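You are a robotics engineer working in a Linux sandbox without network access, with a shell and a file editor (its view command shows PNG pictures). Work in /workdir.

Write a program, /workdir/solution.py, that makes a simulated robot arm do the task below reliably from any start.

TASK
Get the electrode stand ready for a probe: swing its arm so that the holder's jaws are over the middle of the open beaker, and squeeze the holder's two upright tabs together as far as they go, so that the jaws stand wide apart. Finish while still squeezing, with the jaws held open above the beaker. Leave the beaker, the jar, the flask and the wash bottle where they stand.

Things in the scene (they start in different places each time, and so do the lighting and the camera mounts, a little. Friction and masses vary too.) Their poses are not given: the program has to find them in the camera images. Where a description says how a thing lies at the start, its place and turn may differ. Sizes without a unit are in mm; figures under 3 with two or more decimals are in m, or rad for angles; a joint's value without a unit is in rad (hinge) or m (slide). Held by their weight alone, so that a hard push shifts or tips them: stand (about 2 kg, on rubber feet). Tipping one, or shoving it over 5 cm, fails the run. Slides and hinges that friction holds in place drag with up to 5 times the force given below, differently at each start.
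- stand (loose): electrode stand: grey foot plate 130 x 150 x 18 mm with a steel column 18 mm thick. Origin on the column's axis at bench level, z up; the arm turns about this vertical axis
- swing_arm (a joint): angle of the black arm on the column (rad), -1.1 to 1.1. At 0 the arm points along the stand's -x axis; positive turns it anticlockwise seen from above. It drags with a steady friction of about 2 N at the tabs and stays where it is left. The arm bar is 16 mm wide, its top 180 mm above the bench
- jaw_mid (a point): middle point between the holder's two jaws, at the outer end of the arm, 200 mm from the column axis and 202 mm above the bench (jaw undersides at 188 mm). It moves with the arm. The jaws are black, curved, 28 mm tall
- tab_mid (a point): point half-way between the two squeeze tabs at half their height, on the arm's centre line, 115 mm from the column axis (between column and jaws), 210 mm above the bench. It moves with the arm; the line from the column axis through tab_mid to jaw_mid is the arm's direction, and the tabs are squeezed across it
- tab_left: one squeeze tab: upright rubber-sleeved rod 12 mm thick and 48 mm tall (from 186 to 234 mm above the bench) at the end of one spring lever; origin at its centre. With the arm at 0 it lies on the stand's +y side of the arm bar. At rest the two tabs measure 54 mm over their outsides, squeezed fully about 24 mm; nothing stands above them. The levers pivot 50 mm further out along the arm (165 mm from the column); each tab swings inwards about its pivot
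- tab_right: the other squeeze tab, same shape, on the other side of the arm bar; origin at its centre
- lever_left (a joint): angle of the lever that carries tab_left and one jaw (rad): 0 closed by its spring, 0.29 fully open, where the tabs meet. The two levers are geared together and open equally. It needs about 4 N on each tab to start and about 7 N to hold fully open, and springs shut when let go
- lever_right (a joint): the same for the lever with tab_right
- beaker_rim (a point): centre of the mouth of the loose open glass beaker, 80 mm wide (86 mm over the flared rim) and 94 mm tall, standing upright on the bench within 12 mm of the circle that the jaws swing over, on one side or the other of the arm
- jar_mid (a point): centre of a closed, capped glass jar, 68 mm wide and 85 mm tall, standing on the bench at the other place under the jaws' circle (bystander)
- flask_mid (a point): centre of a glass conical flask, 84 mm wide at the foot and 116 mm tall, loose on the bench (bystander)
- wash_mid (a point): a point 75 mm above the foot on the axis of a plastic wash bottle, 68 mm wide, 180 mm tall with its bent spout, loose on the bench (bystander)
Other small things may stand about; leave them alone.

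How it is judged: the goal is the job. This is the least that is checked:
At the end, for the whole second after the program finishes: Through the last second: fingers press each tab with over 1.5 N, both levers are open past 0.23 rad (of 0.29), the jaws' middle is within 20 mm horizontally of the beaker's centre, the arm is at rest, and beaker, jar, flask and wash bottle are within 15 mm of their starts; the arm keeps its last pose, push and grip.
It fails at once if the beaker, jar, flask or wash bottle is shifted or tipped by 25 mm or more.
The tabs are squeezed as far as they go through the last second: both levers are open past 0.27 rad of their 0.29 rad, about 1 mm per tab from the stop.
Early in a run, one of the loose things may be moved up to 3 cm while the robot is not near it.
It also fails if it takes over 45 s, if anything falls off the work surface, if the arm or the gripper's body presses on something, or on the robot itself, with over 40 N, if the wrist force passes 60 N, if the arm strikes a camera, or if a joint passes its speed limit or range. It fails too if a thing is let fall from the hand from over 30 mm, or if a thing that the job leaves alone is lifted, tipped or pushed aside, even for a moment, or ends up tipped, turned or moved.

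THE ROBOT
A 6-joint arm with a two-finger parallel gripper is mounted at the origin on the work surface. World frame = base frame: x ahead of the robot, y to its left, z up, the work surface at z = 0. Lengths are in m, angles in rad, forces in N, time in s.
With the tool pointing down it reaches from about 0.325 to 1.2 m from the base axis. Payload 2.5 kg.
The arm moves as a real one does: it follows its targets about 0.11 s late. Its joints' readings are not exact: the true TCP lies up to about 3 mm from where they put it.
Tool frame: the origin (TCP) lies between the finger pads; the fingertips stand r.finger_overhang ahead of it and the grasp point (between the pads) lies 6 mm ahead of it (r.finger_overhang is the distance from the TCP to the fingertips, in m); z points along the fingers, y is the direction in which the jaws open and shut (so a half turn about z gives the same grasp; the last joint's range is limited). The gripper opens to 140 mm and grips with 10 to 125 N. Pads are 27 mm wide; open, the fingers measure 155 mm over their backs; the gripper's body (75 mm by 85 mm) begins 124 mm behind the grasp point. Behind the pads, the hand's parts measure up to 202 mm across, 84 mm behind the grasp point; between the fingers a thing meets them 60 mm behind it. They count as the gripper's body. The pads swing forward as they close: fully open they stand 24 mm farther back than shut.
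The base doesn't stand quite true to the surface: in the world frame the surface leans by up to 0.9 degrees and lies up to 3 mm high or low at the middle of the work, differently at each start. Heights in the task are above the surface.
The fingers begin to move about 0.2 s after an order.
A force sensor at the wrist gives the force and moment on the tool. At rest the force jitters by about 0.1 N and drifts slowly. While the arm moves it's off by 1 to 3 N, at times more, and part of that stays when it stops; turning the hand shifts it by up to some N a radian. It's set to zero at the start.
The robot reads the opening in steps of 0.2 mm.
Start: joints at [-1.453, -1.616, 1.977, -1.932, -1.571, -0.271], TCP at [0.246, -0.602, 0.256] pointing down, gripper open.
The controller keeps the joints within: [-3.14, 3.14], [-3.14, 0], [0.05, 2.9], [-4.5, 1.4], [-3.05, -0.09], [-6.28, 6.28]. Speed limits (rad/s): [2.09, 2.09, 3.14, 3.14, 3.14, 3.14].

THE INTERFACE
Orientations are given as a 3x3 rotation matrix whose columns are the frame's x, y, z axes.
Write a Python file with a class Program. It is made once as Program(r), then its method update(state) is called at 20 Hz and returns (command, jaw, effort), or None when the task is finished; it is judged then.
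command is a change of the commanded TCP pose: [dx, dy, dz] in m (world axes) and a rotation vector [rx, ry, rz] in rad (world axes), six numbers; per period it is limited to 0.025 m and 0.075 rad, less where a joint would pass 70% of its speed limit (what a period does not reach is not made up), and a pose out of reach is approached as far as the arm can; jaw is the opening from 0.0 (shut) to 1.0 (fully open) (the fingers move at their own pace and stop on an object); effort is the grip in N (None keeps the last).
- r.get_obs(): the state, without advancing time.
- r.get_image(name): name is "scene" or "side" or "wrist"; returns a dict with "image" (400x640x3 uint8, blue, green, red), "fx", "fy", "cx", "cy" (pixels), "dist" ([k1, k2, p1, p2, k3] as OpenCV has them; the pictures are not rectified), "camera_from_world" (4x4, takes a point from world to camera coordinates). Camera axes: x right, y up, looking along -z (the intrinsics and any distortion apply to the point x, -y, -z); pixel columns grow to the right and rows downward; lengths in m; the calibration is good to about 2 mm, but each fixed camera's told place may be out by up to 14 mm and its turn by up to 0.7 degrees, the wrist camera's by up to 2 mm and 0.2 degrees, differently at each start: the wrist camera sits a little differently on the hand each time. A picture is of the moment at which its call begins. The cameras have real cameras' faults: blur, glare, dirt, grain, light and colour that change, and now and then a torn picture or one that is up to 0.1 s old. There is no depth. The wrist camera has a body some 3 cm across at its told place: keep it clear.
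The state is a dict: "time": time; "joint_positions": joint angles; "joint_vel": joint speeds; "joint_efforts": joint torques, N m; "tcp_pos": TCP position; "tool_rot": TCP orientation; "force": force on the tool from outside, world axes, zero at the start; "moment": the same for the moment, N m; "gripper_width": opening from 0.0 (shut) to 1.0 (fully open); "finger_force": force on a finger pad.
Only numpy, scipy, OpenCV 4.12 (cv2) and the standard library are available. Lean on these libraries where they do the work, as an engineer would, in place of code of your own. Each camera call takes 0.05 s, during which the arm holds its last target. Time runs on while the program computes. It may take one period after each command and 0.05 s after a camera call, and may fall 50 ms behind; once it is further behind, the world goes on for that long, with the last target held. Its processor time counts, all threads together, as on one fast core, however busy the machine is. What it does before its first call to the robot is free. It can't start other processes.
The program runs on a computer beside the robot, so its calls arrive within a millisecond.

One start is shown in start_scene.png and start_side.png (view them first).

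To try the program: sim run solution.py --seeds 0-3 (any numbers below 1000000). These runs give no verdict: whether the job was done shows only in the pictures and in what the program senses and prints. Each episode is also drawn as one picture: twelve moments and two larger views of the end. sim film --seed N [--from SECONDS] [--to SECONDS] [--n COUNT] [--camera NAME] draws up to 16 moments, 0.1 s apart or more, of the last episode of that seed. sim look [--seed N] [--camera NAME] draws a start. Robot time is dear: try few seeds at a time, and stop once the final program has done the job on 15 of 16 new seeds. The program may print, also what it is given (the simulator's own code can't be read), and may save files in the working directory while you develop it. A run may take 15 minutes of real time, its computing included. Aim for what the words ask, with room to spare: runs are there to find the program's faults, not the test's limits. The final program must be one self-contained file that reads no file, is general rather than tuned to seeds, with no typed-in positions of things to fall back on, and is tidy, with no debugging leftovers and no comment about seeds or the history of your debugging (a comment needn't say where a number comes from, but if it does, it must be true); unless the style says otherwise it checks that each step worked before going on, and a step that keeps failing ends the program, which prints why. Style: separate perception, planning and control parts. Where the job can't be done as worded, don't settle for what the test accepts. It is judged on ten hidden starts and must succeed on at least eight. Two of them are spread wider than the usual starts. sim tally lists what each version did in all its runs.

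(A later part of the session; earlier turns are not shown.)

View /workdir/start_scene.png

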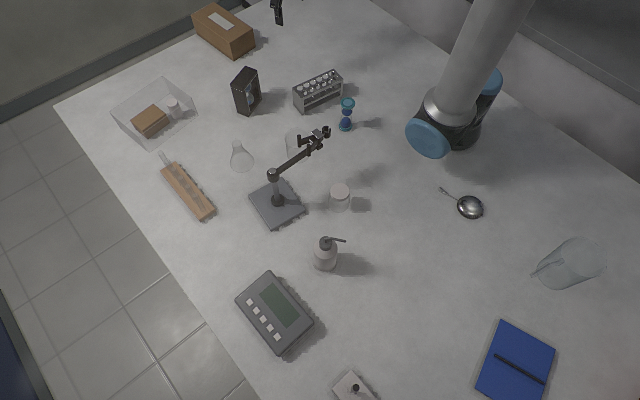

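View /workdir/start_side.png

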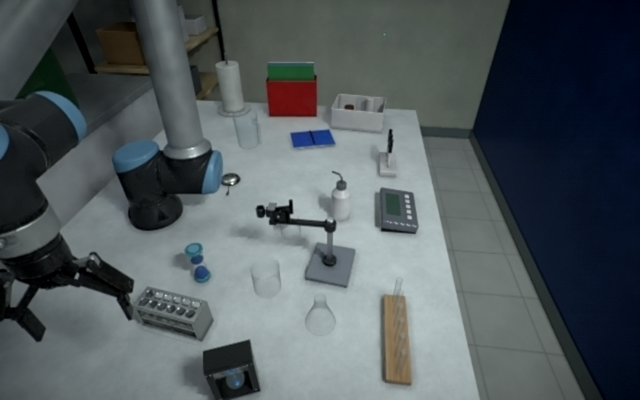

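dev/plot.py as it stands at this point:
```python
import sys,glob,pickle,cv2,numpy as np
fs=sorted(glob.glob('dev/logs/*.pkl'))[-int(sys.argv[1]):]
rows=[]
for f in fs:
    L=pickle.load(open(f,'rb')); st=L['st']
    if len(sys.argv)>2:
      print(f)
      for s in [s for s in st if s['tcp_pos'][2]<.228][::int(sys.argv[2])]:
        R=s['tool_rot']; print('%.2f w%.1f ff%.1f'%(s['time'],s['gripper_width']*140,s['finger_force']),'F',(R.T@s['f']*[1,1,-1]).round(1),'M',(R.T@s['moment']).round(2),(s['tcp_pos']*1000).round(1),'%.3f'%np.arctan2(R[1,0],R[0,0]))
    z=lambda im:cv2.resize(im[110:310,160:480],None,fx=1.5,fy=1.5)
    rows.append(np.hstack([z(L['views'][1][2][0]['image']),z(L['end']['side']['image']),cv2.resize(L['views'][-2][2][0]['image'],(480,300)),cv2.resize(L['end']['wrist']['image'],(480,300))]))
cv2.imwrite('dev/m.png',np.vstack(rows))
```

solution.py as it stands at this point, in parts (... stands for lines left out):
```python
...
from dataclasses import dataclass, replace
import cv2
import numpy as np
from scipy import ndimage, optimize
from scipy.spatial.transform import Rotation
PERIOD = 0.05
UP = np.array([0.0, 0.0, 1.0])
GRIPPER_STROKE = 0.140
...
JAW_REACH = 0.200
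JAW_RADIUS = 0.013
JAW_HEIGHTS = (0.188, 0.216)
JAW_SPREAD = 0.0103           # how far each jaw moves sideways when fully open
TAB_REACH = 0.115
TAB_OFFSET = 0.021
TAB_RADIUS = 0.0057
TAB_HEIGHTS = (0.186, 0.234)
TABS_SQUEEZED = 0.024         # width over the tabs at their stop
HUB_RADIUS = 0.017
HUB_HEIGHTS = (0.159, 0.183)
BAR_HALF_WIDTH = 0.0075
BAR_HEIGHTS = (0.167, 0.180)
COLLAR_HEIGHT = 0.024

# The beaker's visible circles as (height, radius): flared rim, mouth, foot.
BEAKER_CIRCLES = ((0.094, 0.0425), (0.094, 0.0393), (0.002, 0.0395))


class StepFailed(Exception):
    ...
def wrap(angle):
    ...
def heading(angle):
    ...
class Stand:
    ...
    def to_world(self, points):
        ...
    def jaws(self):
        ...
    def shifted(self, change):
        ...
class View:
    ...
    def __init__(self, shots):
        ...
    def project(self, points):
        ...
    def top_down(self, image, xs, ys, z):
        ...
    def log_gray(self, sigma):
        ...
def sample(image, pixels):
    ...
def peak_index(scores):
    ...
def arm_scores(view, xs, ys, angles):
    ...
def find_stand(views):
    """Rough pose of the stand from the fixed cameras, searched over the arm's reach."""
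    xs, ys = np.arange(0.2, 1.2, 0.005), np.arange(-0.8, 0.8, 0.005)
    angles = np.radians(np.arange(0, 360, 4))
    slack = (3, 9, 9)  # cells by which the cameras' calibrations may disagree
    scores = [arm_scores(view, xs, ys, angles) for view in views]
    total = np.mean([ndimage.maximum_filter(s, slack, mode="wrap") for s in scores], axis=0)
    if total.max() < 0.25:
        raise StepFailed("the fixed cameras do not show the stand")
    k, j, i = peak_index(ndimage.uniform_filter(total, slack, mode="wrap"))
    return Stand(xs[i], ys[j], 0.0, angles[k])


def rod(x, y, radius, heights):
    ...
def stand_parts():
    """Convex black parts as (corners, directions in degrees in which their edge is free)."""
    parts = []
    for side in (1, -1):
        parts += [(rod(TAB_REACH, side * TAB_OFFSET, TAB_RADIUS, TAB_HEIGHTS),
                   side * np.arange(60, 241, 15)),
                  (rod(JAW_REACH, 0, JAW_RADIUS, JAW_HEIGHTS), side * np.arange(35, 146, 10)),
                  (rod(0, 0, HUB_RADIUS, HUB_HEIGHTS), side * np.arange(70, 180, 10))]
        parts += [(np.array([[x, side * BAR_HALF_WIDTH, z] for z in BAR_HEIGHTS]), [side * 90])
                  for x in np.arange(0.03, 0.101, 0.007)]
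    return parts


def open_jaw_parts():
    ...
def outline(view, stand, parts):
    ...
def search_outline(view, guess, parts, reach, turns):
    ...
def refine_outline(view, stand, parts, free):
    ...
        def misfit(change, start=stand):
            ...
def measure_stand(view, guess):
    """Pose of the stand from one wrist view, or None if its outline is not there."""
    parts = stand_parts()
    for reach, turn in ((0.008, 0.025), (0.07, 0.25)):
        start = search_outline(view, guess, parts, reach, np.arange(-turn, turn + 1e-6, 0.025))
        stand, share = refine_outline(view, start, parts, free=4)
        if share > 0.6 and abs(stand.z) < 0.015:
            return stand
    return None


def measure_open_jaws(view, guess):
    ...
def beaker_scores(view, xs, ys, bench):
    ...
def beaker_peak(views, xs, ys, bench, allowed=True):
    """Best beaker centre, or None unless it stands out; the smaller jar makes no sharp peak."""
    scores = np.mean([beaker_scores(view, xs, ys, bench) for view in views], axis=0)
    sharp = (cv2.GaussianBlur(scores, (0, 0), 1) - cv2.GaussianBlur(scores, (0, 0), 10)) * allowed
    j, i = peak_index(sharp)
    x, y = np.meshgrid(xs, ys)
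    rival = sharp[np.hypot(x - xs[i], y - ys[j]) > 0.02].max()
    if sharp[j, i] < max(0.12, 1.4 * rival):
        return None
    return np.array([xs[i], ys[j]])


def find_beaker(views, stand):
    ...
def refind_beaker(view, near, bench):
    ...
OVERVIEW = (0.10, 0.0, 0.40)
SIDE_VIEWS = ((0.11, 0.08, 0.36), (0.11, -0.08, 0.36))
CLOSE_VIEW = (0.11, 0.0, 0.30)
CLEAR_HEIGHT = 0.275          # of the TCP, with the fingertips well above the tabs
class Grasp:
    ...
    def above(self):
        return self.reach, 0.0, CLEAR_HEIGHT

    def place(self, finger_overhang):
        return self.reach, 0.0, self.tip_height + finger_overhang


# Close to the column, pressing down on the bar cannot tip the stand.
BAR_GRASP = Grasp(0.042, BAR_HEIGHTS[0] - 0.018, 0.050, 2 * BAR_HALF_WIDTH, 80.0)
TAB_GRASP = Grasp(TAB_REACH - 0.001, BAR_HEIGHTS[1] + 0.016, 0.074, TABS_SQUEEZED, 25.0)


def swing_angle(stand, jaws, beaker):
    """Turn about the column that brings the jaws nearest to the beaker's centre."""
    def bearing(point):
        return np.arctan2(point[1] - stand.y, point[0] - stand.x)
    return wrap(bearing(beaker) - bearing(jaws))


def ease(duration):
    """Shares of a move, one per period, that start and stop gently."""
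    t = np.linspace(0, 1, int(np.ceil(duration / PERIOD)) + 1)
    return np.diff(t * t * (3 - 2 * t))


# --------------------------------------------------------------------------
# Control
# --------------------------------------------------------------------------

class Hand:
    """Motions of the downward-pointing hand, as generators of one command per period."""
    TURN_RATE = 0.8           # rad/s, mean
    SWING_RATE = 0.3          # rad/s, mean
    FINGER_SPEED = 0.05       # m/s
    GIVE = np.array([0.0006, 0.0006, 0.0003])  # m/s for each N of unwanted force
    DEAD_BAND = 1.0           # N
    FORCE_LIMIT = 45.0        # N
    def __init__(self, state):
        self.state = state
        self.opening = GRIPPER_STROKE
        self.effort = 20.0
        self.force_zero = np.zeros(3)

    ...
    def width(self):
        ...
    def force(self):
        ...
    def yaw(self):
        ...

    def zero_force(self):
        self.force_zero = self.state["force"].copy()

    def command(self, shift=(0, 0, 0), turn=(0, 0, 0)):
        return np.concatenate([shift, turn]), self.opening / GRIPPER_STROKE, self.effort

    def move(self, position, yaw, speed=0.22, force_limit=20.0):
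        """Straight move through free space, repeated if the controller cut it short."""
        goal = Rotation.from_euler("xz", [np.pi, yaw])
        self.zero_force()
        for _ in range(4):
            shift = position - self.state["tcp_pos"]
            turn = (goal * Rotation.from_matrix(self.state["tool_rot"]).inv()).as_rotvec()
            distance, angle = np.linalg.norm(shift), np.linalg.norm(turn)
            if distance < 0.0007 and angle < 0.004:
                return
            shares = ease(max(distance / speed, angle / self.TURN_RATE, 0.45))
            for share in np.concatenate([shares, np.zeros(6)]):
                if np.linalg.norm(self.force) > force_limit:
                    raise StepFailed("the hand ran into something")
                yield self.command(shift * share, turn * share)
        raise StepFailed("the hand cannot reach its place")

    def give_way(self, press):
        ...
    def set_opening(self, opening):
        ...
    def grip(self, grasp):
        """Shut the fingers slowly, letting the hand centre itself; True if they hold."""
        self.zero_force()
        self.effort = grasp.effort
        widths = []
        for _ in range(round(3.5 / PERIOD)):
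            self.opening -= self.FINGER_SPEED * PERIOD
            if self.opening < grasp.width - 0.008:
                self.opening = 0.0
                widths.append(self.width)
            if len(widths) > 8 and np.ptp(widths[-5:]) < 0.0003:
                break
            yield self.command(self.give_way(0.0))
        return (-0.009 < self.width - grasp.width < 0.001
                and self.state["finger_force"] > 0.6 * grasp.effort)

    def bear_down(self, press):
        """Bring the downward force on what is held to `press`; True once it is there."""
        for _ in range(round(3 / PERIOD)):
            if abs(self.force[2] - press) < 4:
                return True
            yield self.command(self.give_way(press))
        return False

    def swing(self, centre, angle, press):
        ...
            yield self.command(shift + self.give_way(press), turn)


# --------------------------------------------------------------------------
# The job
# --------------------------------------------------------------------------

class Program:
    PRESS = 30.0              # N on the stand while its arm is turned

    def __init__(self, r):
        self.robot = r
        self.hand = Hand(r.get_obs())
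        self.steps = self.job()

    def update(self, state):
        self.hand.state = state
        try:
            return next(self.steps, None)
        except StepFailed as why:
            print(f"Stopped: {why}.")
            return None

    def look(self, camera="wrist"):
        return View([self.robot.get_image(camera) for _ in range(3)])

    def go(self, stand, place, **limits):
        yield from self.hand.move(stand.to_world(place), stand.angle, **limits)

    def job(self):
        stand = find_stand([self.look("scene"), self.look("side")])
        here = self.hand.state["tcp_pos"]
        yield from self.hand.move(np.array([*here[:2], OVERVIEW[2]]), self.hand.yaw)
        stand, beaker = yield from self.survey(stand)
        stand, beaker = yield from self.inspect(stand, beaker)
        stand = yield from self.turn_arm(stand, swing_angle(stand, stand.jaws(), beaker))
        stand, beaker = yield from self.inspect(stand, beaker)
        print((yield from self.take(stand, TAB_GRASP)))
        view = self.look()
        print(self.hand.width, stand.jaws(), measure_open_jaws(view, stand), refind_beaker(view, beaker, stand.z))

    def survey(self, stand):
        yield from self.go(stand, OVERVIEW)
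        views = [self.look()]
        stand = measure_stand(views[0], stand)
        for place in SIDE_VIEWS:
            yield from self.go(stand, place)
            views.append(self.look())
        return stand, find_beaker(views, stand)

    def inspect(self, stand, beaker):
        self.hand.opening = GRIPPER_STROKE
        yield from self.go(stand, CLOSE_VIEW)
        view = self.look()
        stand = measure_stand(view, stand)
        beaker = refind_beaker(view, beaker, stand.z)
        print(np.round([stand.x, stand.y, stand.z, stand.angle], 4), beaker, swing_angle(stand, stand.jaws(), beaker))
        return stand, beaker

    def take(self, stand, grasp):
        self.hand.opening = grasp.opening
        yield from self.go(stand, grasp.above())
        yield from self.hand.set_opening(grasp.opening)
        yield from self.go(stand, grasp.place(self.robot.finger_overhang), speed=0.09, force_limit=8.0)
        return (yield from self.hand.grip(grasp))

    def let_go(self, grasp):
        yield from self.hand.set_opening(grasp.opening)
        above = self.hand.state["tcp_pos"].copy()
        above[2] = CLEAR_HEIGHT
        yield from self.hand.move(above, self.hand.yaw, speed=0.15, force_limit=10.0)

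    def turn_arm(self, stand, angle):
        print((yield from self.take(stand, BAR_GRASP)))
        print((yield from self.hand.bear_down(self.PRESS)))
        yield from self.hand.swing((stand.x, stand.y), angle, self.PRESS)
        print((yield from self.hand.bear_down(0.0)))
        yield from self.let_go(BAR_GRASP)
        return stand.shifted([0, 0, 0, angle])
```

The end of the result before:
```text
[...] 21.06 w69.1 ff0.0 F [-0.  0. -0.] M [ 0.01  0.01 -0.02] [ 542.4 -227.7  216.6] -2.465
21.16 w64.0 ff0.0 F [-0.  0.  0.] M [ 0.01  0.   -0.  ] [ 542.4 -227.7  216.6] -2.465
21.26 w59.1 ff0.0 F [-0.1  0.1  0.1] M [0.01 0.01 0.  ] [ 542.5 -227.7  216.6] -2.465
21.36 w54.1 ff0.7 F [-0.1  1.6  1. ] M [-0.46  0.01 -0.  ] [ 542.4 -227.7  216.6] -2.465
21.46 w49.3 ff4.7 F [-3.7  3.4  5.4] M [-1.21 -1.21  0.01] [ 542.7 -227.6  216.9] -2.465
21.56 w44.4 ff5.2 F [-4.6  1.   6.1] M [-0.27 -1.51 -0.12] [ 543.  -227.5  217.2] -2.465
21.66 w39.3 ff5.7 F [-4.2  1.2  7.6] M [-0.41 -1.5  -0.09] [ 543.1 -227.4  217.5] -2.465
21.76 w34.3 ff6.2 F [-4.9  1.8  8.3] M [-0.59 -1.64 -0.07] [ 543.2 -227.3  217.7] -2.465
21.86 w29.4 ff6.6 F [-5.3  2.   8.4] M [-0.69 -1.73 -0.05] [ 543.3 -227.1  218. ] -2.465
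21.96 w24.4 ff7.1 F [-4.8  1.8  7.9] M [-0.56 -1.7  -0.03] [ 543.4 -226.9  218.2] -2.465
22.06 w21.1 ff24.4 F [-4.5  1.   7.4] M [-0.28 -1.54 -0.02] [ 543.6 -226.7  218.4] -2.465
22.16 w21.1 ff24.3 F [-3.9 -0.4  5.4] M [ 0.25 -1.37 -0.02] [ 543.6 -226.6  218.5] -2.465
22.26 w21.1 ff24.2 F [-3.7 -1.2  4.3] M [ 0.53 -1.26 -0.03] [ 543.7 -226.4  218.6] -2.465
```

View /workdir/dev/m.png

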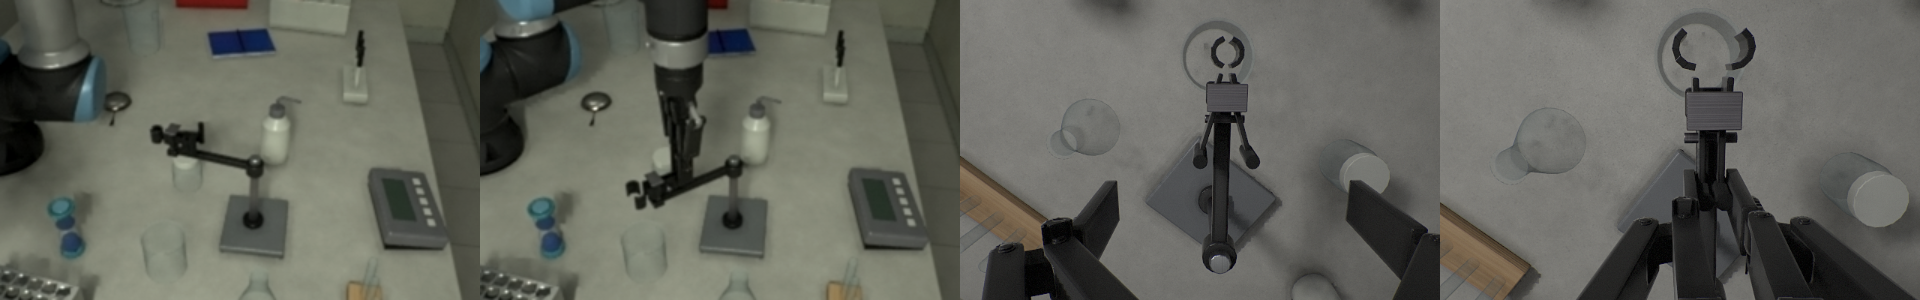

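```bash
cd /workdir; python3 - <<'E'
s=open('solution.py').read()
s=s[:s.index('class Program:')]
def rep(a,b):
    global s
    assert s.count(a)==1,a
    s=s.replace(a,b)
rep('''    DEAD_BAND = 1.0           # N
''','''    TWIST_GIVE = 0.04         # rad/s for each N m of twist left in the grip
    DEAD_BAND = 1.0           # N
''')
rep('''        self.force_zero = np.zeros(3)
''','''        self.zero_force()
''')
rep('''        self.force_zero = self.state["force"].copy()

    def command''','''        self.force_zero = self.state["force"].copy()
        self.twist_zero = self.state["moment"][2]

    def command''')
rep('''            yield self.command(self.give_way(press))
        return False''','''            twist = self.state["moment"][2] - self.twist_zero
            yield self.command(self.give_way(press), UP * twist * self.TWIST_GIVE * PERIOD)
        return False''')
rep('''        return (-0.009 < self.width - grasp.width < 0.001
                and self.state["finger_force"] > 0.6 * grasp.effort)
''','''        return self.holds(grasp)

    def holds(self, grasp):
        """Whether the pads press at the width expected; they sink in a little."""
        return (-0.007 < self.width - grasp.width < 0.0
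                and self.state["finger_force"] > 0.6 * grasp.effort)
''') 
rep('''    def move(self, position''','''    def move(self, position''')
rep("2 * BAR_HALF_WIDTH, 80.0)","BAR_WIDTH, 80.0)")
rep("BAR_HALF_WIDTH = 0.0075\n","BAR_WIDTH = 0.016\n")
rep("side * BAR_HALF_WIDTH, z]","side * BAR_EDGE, z]")
rep("BAR_HEIGHTS = (0.167, 0.180)\n","BAR_EDGE = 0.0075             # from the centre line, as the camera sees it\nBAR_HEIGHTS = (0.167, 0.180)\n")
rep("TABS_SQUEEZED, 25.0)","TABS_SQUEEZED, 30.0)")
rep('''def ease(duration)''','''def miss_along_arc(stand, jaws, beaker):
    return abs(swing_angle(stand, jaws, beaker)) * JAW_REACH


def ease(duration)''')
s+='''class Program:
    PRESS = 30.0              # N on the stand while its arm is turned
    AIM = 0.005               # miss along the jaws' circle worth another turn of the arm
    TOLERANCE = 0.018         # jaws to the beaker's centre, at the end
    LAST_TURN = 28.0          # s; no time is left to begin a turn after this
    LAST_SQUEEZE = 35.0       # s

    def __init__(self, r):
        self.robot = r
        self.hand = Hand(r.get_obs())
        self.steps = self.job()

    def update(self, state):
        self.hand.state = state
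        try:
            return next(self.steps, None)
        except StepFailed as why:
            print(f"Stopped: {why}.")
            return None

    @property
    def time(self):
        return self.hand.state["time"]

    def look(self, camera="wrist"):
        return View([self.robot.get_image(camera) for _ in range(3)])

    def go(self, stand, place, **limits):
        yield from self.hand.move(stand.to_world(place), stand.angle, **limits)

    def job(self):
        stand, beaker = yield from self.survey()
        while True:
            stand, beaker = yield from self.inspect(stand, beaker)
            if miss_along_arc(stand, stand.jaws(), beaker) > self.AIM and self.time < self.LAST_TURN:
                stand = yield from self.turn_arm(stand, swing_angle(stand, stand.jaws(), beaker))
                continue
            fault = yield from self.squeeze(stand, beaker)
            if fault is None:
                return
            if self.time > self.LAST_SQUEEZE:
                raise StepFailed(fault)
            print(f"Trying again: {fault}.")
            yield from self.let_go(TAB_GRASP)

    def survey(self):
        """Find the stand, then the beaker from three places above it."""
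        for _ in range(3):
            rough = find_stand([self.look("scene"), self.look("side")])
            yield from self.hand.move(np.array([*self.hand.state["tcp_pos"][:2], OVERVIEW[2]]),
                                      self.hand.yaw)
            if rough is None:
                fault = "the fixed cameras do not show the stand"
                continue
            yield from self.go(rough, OVERVIEW)
            views = [self.look()]
            stand = measure_stand(views[0], rough)
            if stand is None:
                fault = "the wrist camera does not show the stand"
                continue
            for place in SIDE_VIEWS:
                yield from self.go(stand, place)
                views.append(self.look())
            beaker = find_beaker(views, stand)
            if beaker is not None:
                return stand, beaker
            fault = "no open beaker shows under the jaws' circle"
        raise StepFailed(fault)

    def inspect(self, stand, beaker):
        """Measure both afresh from close by; a beaker out of sight keeps its last place."""
        self.hand.opening = GRIPPER_STROKE
        for place in (CLOSE_VIEW, OVERVIEW, *SIDE_VIEWS):
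            yield from self.go(stand, place)
            view = self.look()
            measured = measure_stand(view, stand)
            if measured is not None:
                seen = refind_beaker(view, beaker, measured.z)
                return measured, beaker if seen is None else seen
        raise StepFailed("the wrist camera has lost the stand")

    def take(self, stand, grasp):
        """Come down round the part and grip it; True if it is held."""
        self.hand.opening = grasp.opening
        yield from self.go(stand, grasp.above())
        yield from self.hand.set_opening(grasp.opening)
        yield from self.go(stand, grasp.place(self.robot.finger_overhang),
                           speed=0.09, force_limit=8.0)
        return (yield from self.hand.grip(grasp))

    def let_go(self, grasp):
        yield from self.hand.set_opening(grasp.opening)
        above = np.array([*self.hand.state["tcp_pos"][:2], CLEAR_HEIGHT])
        yield from self.hand.move(above, self.hand.yaw, speed=0.15, force_limit=10.0)

    def turn_arm(self, stand, angle):
        """Turn the arm by its bar; returns the pose that the stand should now have."""
        if (yield from self.take(stand, BAR_GRASP)) and (yield from self.hand.bear_down(self.PRESS)):
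            yield from self.hand.swing((stand.x, stand.y), angle, self.PRESS)
            stand = stand.shifted([0, 0, 0, angle])
        else:
            print("No firm hold on the arm's bar.")
        yield from self.hand.bear_down(0.0)
        yield from self.let_go(BAR_GRASP)
        return stand

    def squeeze(self, stand, beaker):
        """Squeeze the tabs and check the result; returns what is wrong, or None."""
        if not (yield from self.take(stand, TAB_GRASP)):
            return f"the fingers stop at {self.hand.width * 1000:.1f} mm, not at the tabs' stop"
        yield from self.hand.bear_down(0.0)
        view = self.look()
        jaws = measure_open_jaws(view, stand)
        if jaws is None:
            return "the jaws are not seen standing open"
        seen = refind_beaker(view, beaker, stand.z)
        miss = np.linalg.norm(jaws - (beaker if seen is None else seen))
        if miss > self.TOLERANCE:
            return f"the jaws are {miss * 1000:.0f} mm from the beaker's centre"
        if not self.hand.holds(TAB_GRASP):
            return "the tabs have slipped"
        print(f"Holding the jaws open {miss * 1000:.1f} mm from the beaker's centre; "
              f"fingers {self.hand.width * 1000:.1f} mm apart.")
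        return None
'''
rep('''    """Rough pose of the stand from the fixed cameras, searched over the arm's reach."""''','''    """Rough pose of the stand from the fixed cameras, or None; all within reach is searched."""''')
rep('''        raise StepFailed("the fixed cameras do not show the stand")
    k,''','''        return None
    k,''')
open('solution.py','w').write(s)
E
cat > dev/audit.py <<'E'
import sys,glob,pickle; sys.path.insert(0,'.')
import solution as S
from solution import *
def plate(v,s):
    xs=s.x+np.arange(-.11,.11,.001); ys=s.y+np.arange(-.11,.11,.001)
    o=v.top_down(v.log_gray(1),xs,ys,s.z+.02); gy,gx=np.gradient(o); X,Y=np.meshgrid(xs-s.x,ys-s.y)
    ok=cv2.erode((o>0).astype(np.uint8),np.ones((5,5)))
    gx=np.clip(gx,-.05,.05)*ok; gy=np.clip(gy,-.05,.05)*ok; best=(-9,)
    t=np.linspace(-1,1,40)
    for a in np.radians(np.arange(-45,45,.25)):
        u=heading(a)[:2]; n=np.array([-u[1],u[0]]); sc=0
        for d,e,h,w in ((u,n,.065,.07),(-u,n,.065,.07),(n,u,.075,.06),(-n,u,.075,.06)):
            P=d*(h+np.arange(-.004,.0041,.001))[:,None,None]+e*w*t[None,:,None]; q=(P+.11)*1000
            sc+=(sample(gx,q)*d[0]+sample(gy,q)*d[1]).mean(1).max()
        best=max(best,(sc,np.degrees(a)))
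    return best[1]
def lever(v,s):
    out=[]
    for sp in np.arange(.007,.013,.0002):
        S.JAW_SPREAD=sp; parts=open_jaw_parts(); st=search_outline(v,s,parts,.012,[0]); st,sh=refine_outline(v,st,parts,2)
        p,n=outline(v,st,parts); q=v.project(st.to_world(p)); g=np.exp(v.log_gray(.8))
        out.append(((sample(g,(q+n*.5)[None])-sample(g,(q-n*.5)[None])).mean(),sp,sh))
    S.JAW_SPREAD=.0103
    return max(out)[1]*1000,out[16][2]
for f in sorted(glob.glob('dev/logs/*.pkl'))[-int(sys.argv[1]):]:
    L=pickle.load(open(f,'rb')); V=[View(x[2]) for x in L['views']]; st=L['st']
    r=find_stand(V[:2]); W=[v for v,x in zip(V,L['views']) if x[0]=='wrist']
    s0=measure_stand(W[0],r)
    if s0 is None: print(f,'no stand'); continue
    b=find_beaker(W[:3],s0)
    if b is None or len(W)<6: print(f,'no beaker/short',len(W)); continue
    s1=measure_stand(W[3],s0); a=swing_angle(s1,s1.jaws(),b); s2=measure_stand(W[-2],s1.shifted([0,0,0,a])); b2=refind_beaker(W[-2],b,s2.z); b3=refind_beaker(W[-1],b,s2.z)
    d=lambda p,q:-1 if p is None or q is None else np.hypot(p[0]-q[0],p[1]-q[1])*1000
    xy=lambda s:(s.x,s.y)
    sw=[s for s in st if s['f'][2]>24]
    print(f[9:],'nW',len(W),'col %.2f %.2f a0 %.2f rough %.0f standmv %.1f/%.1f'%(s0.x,s0.y,s0.angle,d(xy(r),xy(s0)),d(xy(s0),xy(s1)),d(xy(s1),xy(s2))),'swing %.2f'%a,'plate %.1f'%(plate(W[-2],s2)-plate(W[3],s1)),'radial %.1f arc %.1f'%(d(b,xy(s1))-200,miss_along_arc(s2,s2.jaws(),b)*1000),'bkmv %.1f %.1f'%(d(b,b2),d(b,b3)),'Mz %.2f'%np.median([abs(s['moment'][2]) for s in sw]),'spread %.1f share %.2f'%lever(W[-1],s2),'ff %.0f'%st[-1]['finger_force'],st[-1]['f'].round(0))
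E
cat solution.py dev/log.py > dev/run.py; sim run dev/run.py --seeds 5-10 | grep -v drawn; python3 dev/plot.py 6; python3 dev/audit.py 6
```

View /workdir/dev/m.png

```text
seed 5: ran (24.65 s, 1.0 s of it while the program computed)
  peaks (forces smoothed over 0.04 s; joint_speed as a share of its limit): {'wrist_N': 29.1, 'joint_speed': 0.55}
  printed:
    Holding the jaws open 3.6 mm from the beaker's centre; fingers 20.6 mm apart.
    /workdir/dev/logs/217091383.pkl
seed 6: ran (23.72 s, 0.97 s of it while the program computed)
  peaks (forces smoothed over 0.04 s; joint_speed as a share of its limit): {'wrist_N': 29.89, 'joint_speed': 0.47}
  printed:
    Holding the jaws open 5.6 mm from the beaker's centre; fingers 20.5 mm apart.
    /workdir/dev/logs/217095103.pkl
seed 7: ran (23.48 s, 0.93 s of it while the program computed)
  peaks (forces smoothed over 0.04 s; joint_speed as a share of its limit): {'wrist_N': 29.9, 'joint_speed': 0.57}
  printed:
    Holding the jaws open 5.5 mm from the beaker's centre; fingers 20.6 mm apart.
    /workdir/dev/logs/217093668.pkl
seed 8: ran (23.63 s, 0.93 s of it while the program computed)
  peaks (forces smoothed over 0.04 s; joint_speed as a share of its limit): {'wrist_N': 29.3, 'joint_speed': 0.44}
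  printed:
    Holding the jaws open 1.0 mm from the beaker's centre; fingers 20.6 mm apart.
    /workdir/dev/logs/217094850.pkl
seed 9: ran (23.67 s, 0.78 s of it while the program computed)
  peaks (forces smoothed over 0.04 s; joint_speed as a share of its limit): {'wrist_N': 28.99, 'joint_speed': 0.46}
  printed:
    Holding the jaws open 3.0 mm from the beaker's centre; fingers 20.6 mm apart.
    /workdir/dev/logs/217115036.pkl
seed 10: ran (23.97 s, 1.48 s of it while the program computed)
  peaks (forces smoothed over 0.04 s; joint_speed as a share of its limit): {'wrist_N': 29.1, 'joint_speed': 0.53}
  printed:
    Holding the jaws open 4.0 mm from the beaker's centre; fingers 20.6 mm apart.
    /workdir/dev/logs/217117394.pkl
6 run
217091383.pkl nW 6 col 0.70 -0.03 a0 2.57 rough 7 standmv 0.2/0.6 swing 0.86 plate 0.2 radial 1.0 arc 2.6 bkmv 1.4 1.0 Mz 0.94 spread 10.6 share 0.70 ff 29 [3. 1. 4.]
217093668.pkl nW 6 col 0.69 -0.01 a0 2.39 rough 20 standmv 1.1/1.0 swing -0.53 plate 2.2 radial -3.8 arc 5.6 bkmv 3.2 3.0 Mz 0.25 spread 10.8 share 0.46 ff 29 [ 3. -3.  4.]
217094850.pkl nW 6 col 0.66 0.12 a0 3.42 rough 14 standmv 0.5/0.9 swing 0.58 plate 0.5 radial 1.5 arc 2.4 bkmv 2.2 2.0 Mz 0.81 spread 10.8 share 0.63 ff 29 [3. 1. 4.]
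217095103.pkl nW 6 col 0.67 -0.06 a0 3.43 rough 14 standmv 0.2/1.3 swing -0.72 plate -1.2 radial -3.6 arc 4.6 bkmv 1.4 1.4 Mz 0.84 spread 10.8 share 0.57 ff 29 [ 3. -2.  4.]
217115036.pkl nW 6 col 0.69 -0.02 a0 3.36 rough 12 standmv 0.4/0.7 swing -0.66 plate 1.8 radial -1.2 arc 1.0 bkmv 0.0 0.0 Mz 0.11 spread 10.8 share 0.59 ff 29 [ 3. -2.  4.]
217117394.pkl nW 6 col 0.64 -0.11 a0 3.08 rough 23 standmv 0.1/1.0 swing 0.68 plate 0.8 radial 2.0 arc 0.1 bkmv 2.8 3.2 Mz 0.37 spread 10.8 share 0.59 ff 29 [3. 1. 4.]
```

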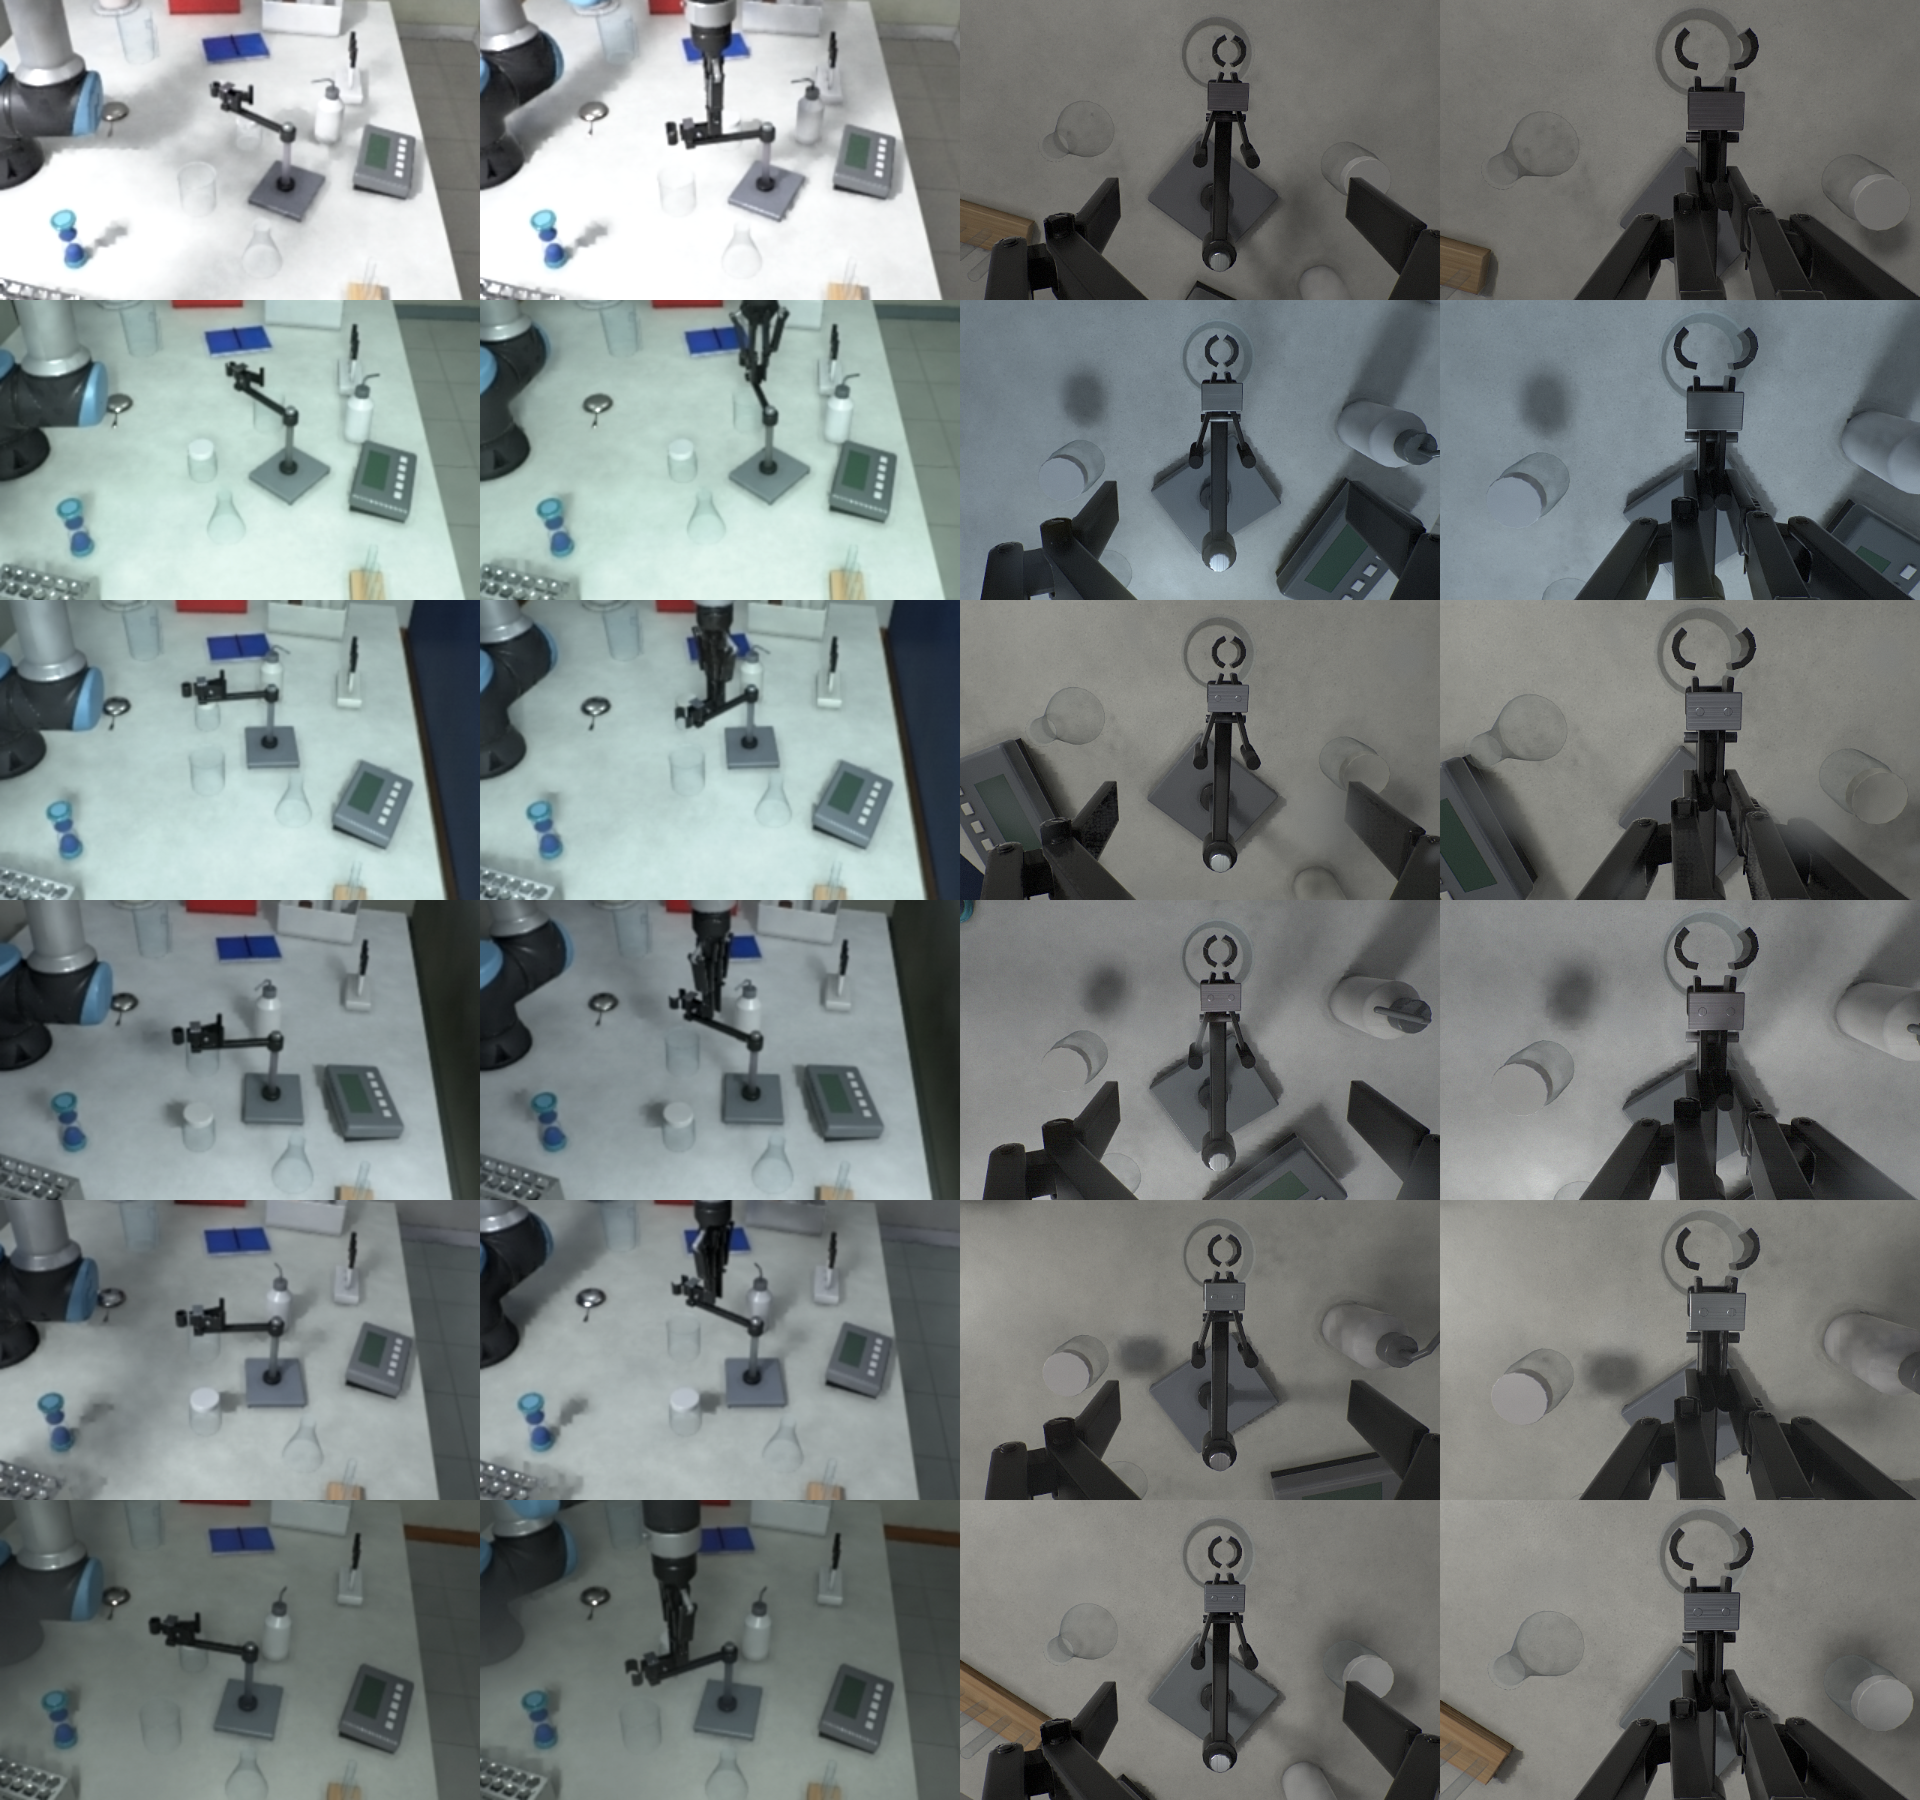

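```bash
cd /workdir; cat > dev/marg.py <<'E'
import sys,glob,pickle; sys.path.insert(0,'.')
import solution as S
from solution import *
rng=np.random.default_rng(0)
shares=[]
_r=S.refine_outline
def rr(*a,**k):
    o=_r(*a,**k); shares.append(round(float(o[1]),2)); return o
S.refine_outline=rr
def peak(views,xs,ys,bench,allowed=True):
    scores = np.mean([beaker_scores(view, xs, ys, bench) for view in views], axis=0)
    sharp = (cv2.GaussianBlur(scores, (0, 0), 1) - cv2.GaussianBlur(scores, (0, 0), 10)) * allowed
    j, i = peak_index(sharp); x, y = np.meshgrid(xs, ys)
    shares.append('%.2f/%.2f'%(sharp[j,i],sharp[np.hypot(x - xs[i], y - ys[j]) > 0.02].max()))
    return _p(views,xs,ys,bench,allowed)
_p=S.beaker_peak; S.beaker_peak=peak
blur,noise=float(sys.argv[2]),float(sys.argv[3])
def deg(s):
    im=s['image'].astype(np.float32)
    if blur: im=cv2.GaussianBlur(im,(0,0),blur)
    return dict(s,image=np.clip(im+rng.normal(0,1,im.shape[:2])[...,None]*noise,0,255))
ims=[]
for f in sorted(glob.glob('dev/logs/*.pkl'))[-int(sys.argv[1]):]:
    L=pickle.load(open(f,'rb')); V=[View([deg(s) for s in x[2]]) for x in L['views']]; shares.clear()
    try:
        r=find_stand(V[:2]); W=V[2:]
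        xs, ys = np.arange(0.2, 1.2, 0.005), np.arange(-0.8, 0.8, 0.005)
        tot=np.mean([ndimage.maximum_filter(arm_scores(v,xs,ys,np.radians(np.arange(0,360,4))),(3,9,9),mode='wrap') for v in V[:2]],0)
        X,Y=np.meshgrid(xs,ys); m=tot.max(0); shares.append('C%.2f/%.2f'%(m.max(),m[np.hypot(X-r.x,Y-r.y)>.08].max()))
        s0=measure_stand(W[0],r); b=find_beaker(W[:3],s0); s1=measure_stand(W[3],s0); refind_beaker(W[3],b,s1.z)
        s2=measure_stand(W[-2],s1.shifted([0,0,0,swing_angle(s1,s1.jaws(),b)])); refind_beaker(W[-2],b,s2.z); refind_beaker(W[-1],b,s2.z)
        j=measure_open_jaws(W[-1],s2); print(f[9:],*shares,b.round(3),None if j is None else ((j-s2.jaws())*1000).round(1))
        parts=open_jaw_parts(); st,_=_r(W[-1],search_outline(W[-1],s2,parts,.02,[0]),parts,2)
        im=cv2.resize(L['views'][-1][2][0]['image'][0:120,290:450],None,fx=4,fy=4,interpolation=cv2.INTER_CUBIC)
        for q in W[-1].project(st.to_world(outline(W[-1],st,parts)[0])): cv2.circle(im,tuple(((q-[290,0]+.5)*4).astype(int)),2,(0,0,255),-1)
        ims.append(im)
    except Exception as e: print(f,'FAIL',shares,repr(e))
if len(ims)>5: cv2.imwrite('dev/m.png',np.vstack([np.hstack(ims[:3]),np.hstack(ims[3:6])]))
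E
python3 dev/marg.py 7 1.3 5; python3 dev/marg.py 7 0 0
```

View /workdir/dev/m.png

```text
216986537.pkl C0.57/0.39 0.77 0.41/0.11 0.76 0.43/0.07 0.85 0.30/0.06 0.30/0.06 0.89 [ 0.477 -0.282] [-0.7 -1.7]
217091383.pkl C0.52/0.39 0.93 0.43/0.11 0.9 0.43/0.06 0.91 0.30/0.06 0.32/0.05 0.89 [ 0.503 -0.087] [-1.5 -0.2]
217093668.pkl C0.52/0.37 0.34 0.91 0.33/0.12 0.85 0.37/0.08 0.84 0.30/0.06 0.24/0.05 0.65 [0.637 0.179] [-0.5  1.5]
217094850.pkl C0.52/0.38 0.88 0.43/0.12 0.95 0.47/0.10 0.96 0.32/0.06 0.29/0.06 0.74 [ 0.527 -0.029] [-0.8 -1.7]
217095103.pkl C0.55/0.36 0.78 0.33/0.11 0.79 0.36/0.08 0.82 0.33/0.07 0.25/0.05 0.8 [0.49  0.021] [-1.3  0.7]
217115036.pkl C0.51/0.35 0.93 0.33/0.12 0.96 0.36/0.06 0.97 0.29/0.05 0.27/0.06 0.76 [0.511 0.067] [-0.9  1.6]
217117394.pkl C0.57/0.38 0.85 0.42/0.12 0.91 0.43/0.07 0.94 0.31/0.07 0.26/0.07 0.78 [ 0.481 -0.231] [-0.3 -2.7]
216986537.pkl C0.58/0.42 0.87 0.43/0.12 0.89 0.43/0.09 0.88 0.33/0.07 0.32/0.05 0.87 [ 0.478 -0.282] [-0.7 -1.7]
217091383.pkl C0.55/0.42 0.95 0.45/0.11 0.94 0.42/0.08 0.98 0.31/0.07 0.30/0.05 0.89 [ 0.503 -0.087] [-1.5 -0.2]
217093668.pkl C0.54/0.41 0.62 0.35/0.12 0.96 0.40/0.07 0.9 0.31/0.07 0.24/0.05 0.57 [0.638 0.18 ] None
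217094850.pkl C0.56/0.41 0.91 0.43/0.10 1.0 0.47/0.10 0.98 0.33/0.04 0.29/0.05 0.78 [ 0.527 -0.029] [-0.7 -1.8]
217095103.pkl C0.57/0.39 0.85 0.38/0.13 0.82 0.39/0.07 0.93 0.33/0.08 0.28/0.05 0.65 [0.491 0.021] [-1.4  0.8]
217115036.pkl C0.53/0.37 0.98 0.40/0.12 0.96 0.42/0.06 0.99 0.33/0.05 0.27/0.05 0.67 [0.511 0.067] [-0.8  1.6]
217117394.pkl C0.58/0.42 0.34 0.85 0.44/0.11 0.96 0.45/0.06 0.96 0.33/0.09 0.26/0.08 0.74 [ 0.481 -0.231] [-0.2 -2.8]
```

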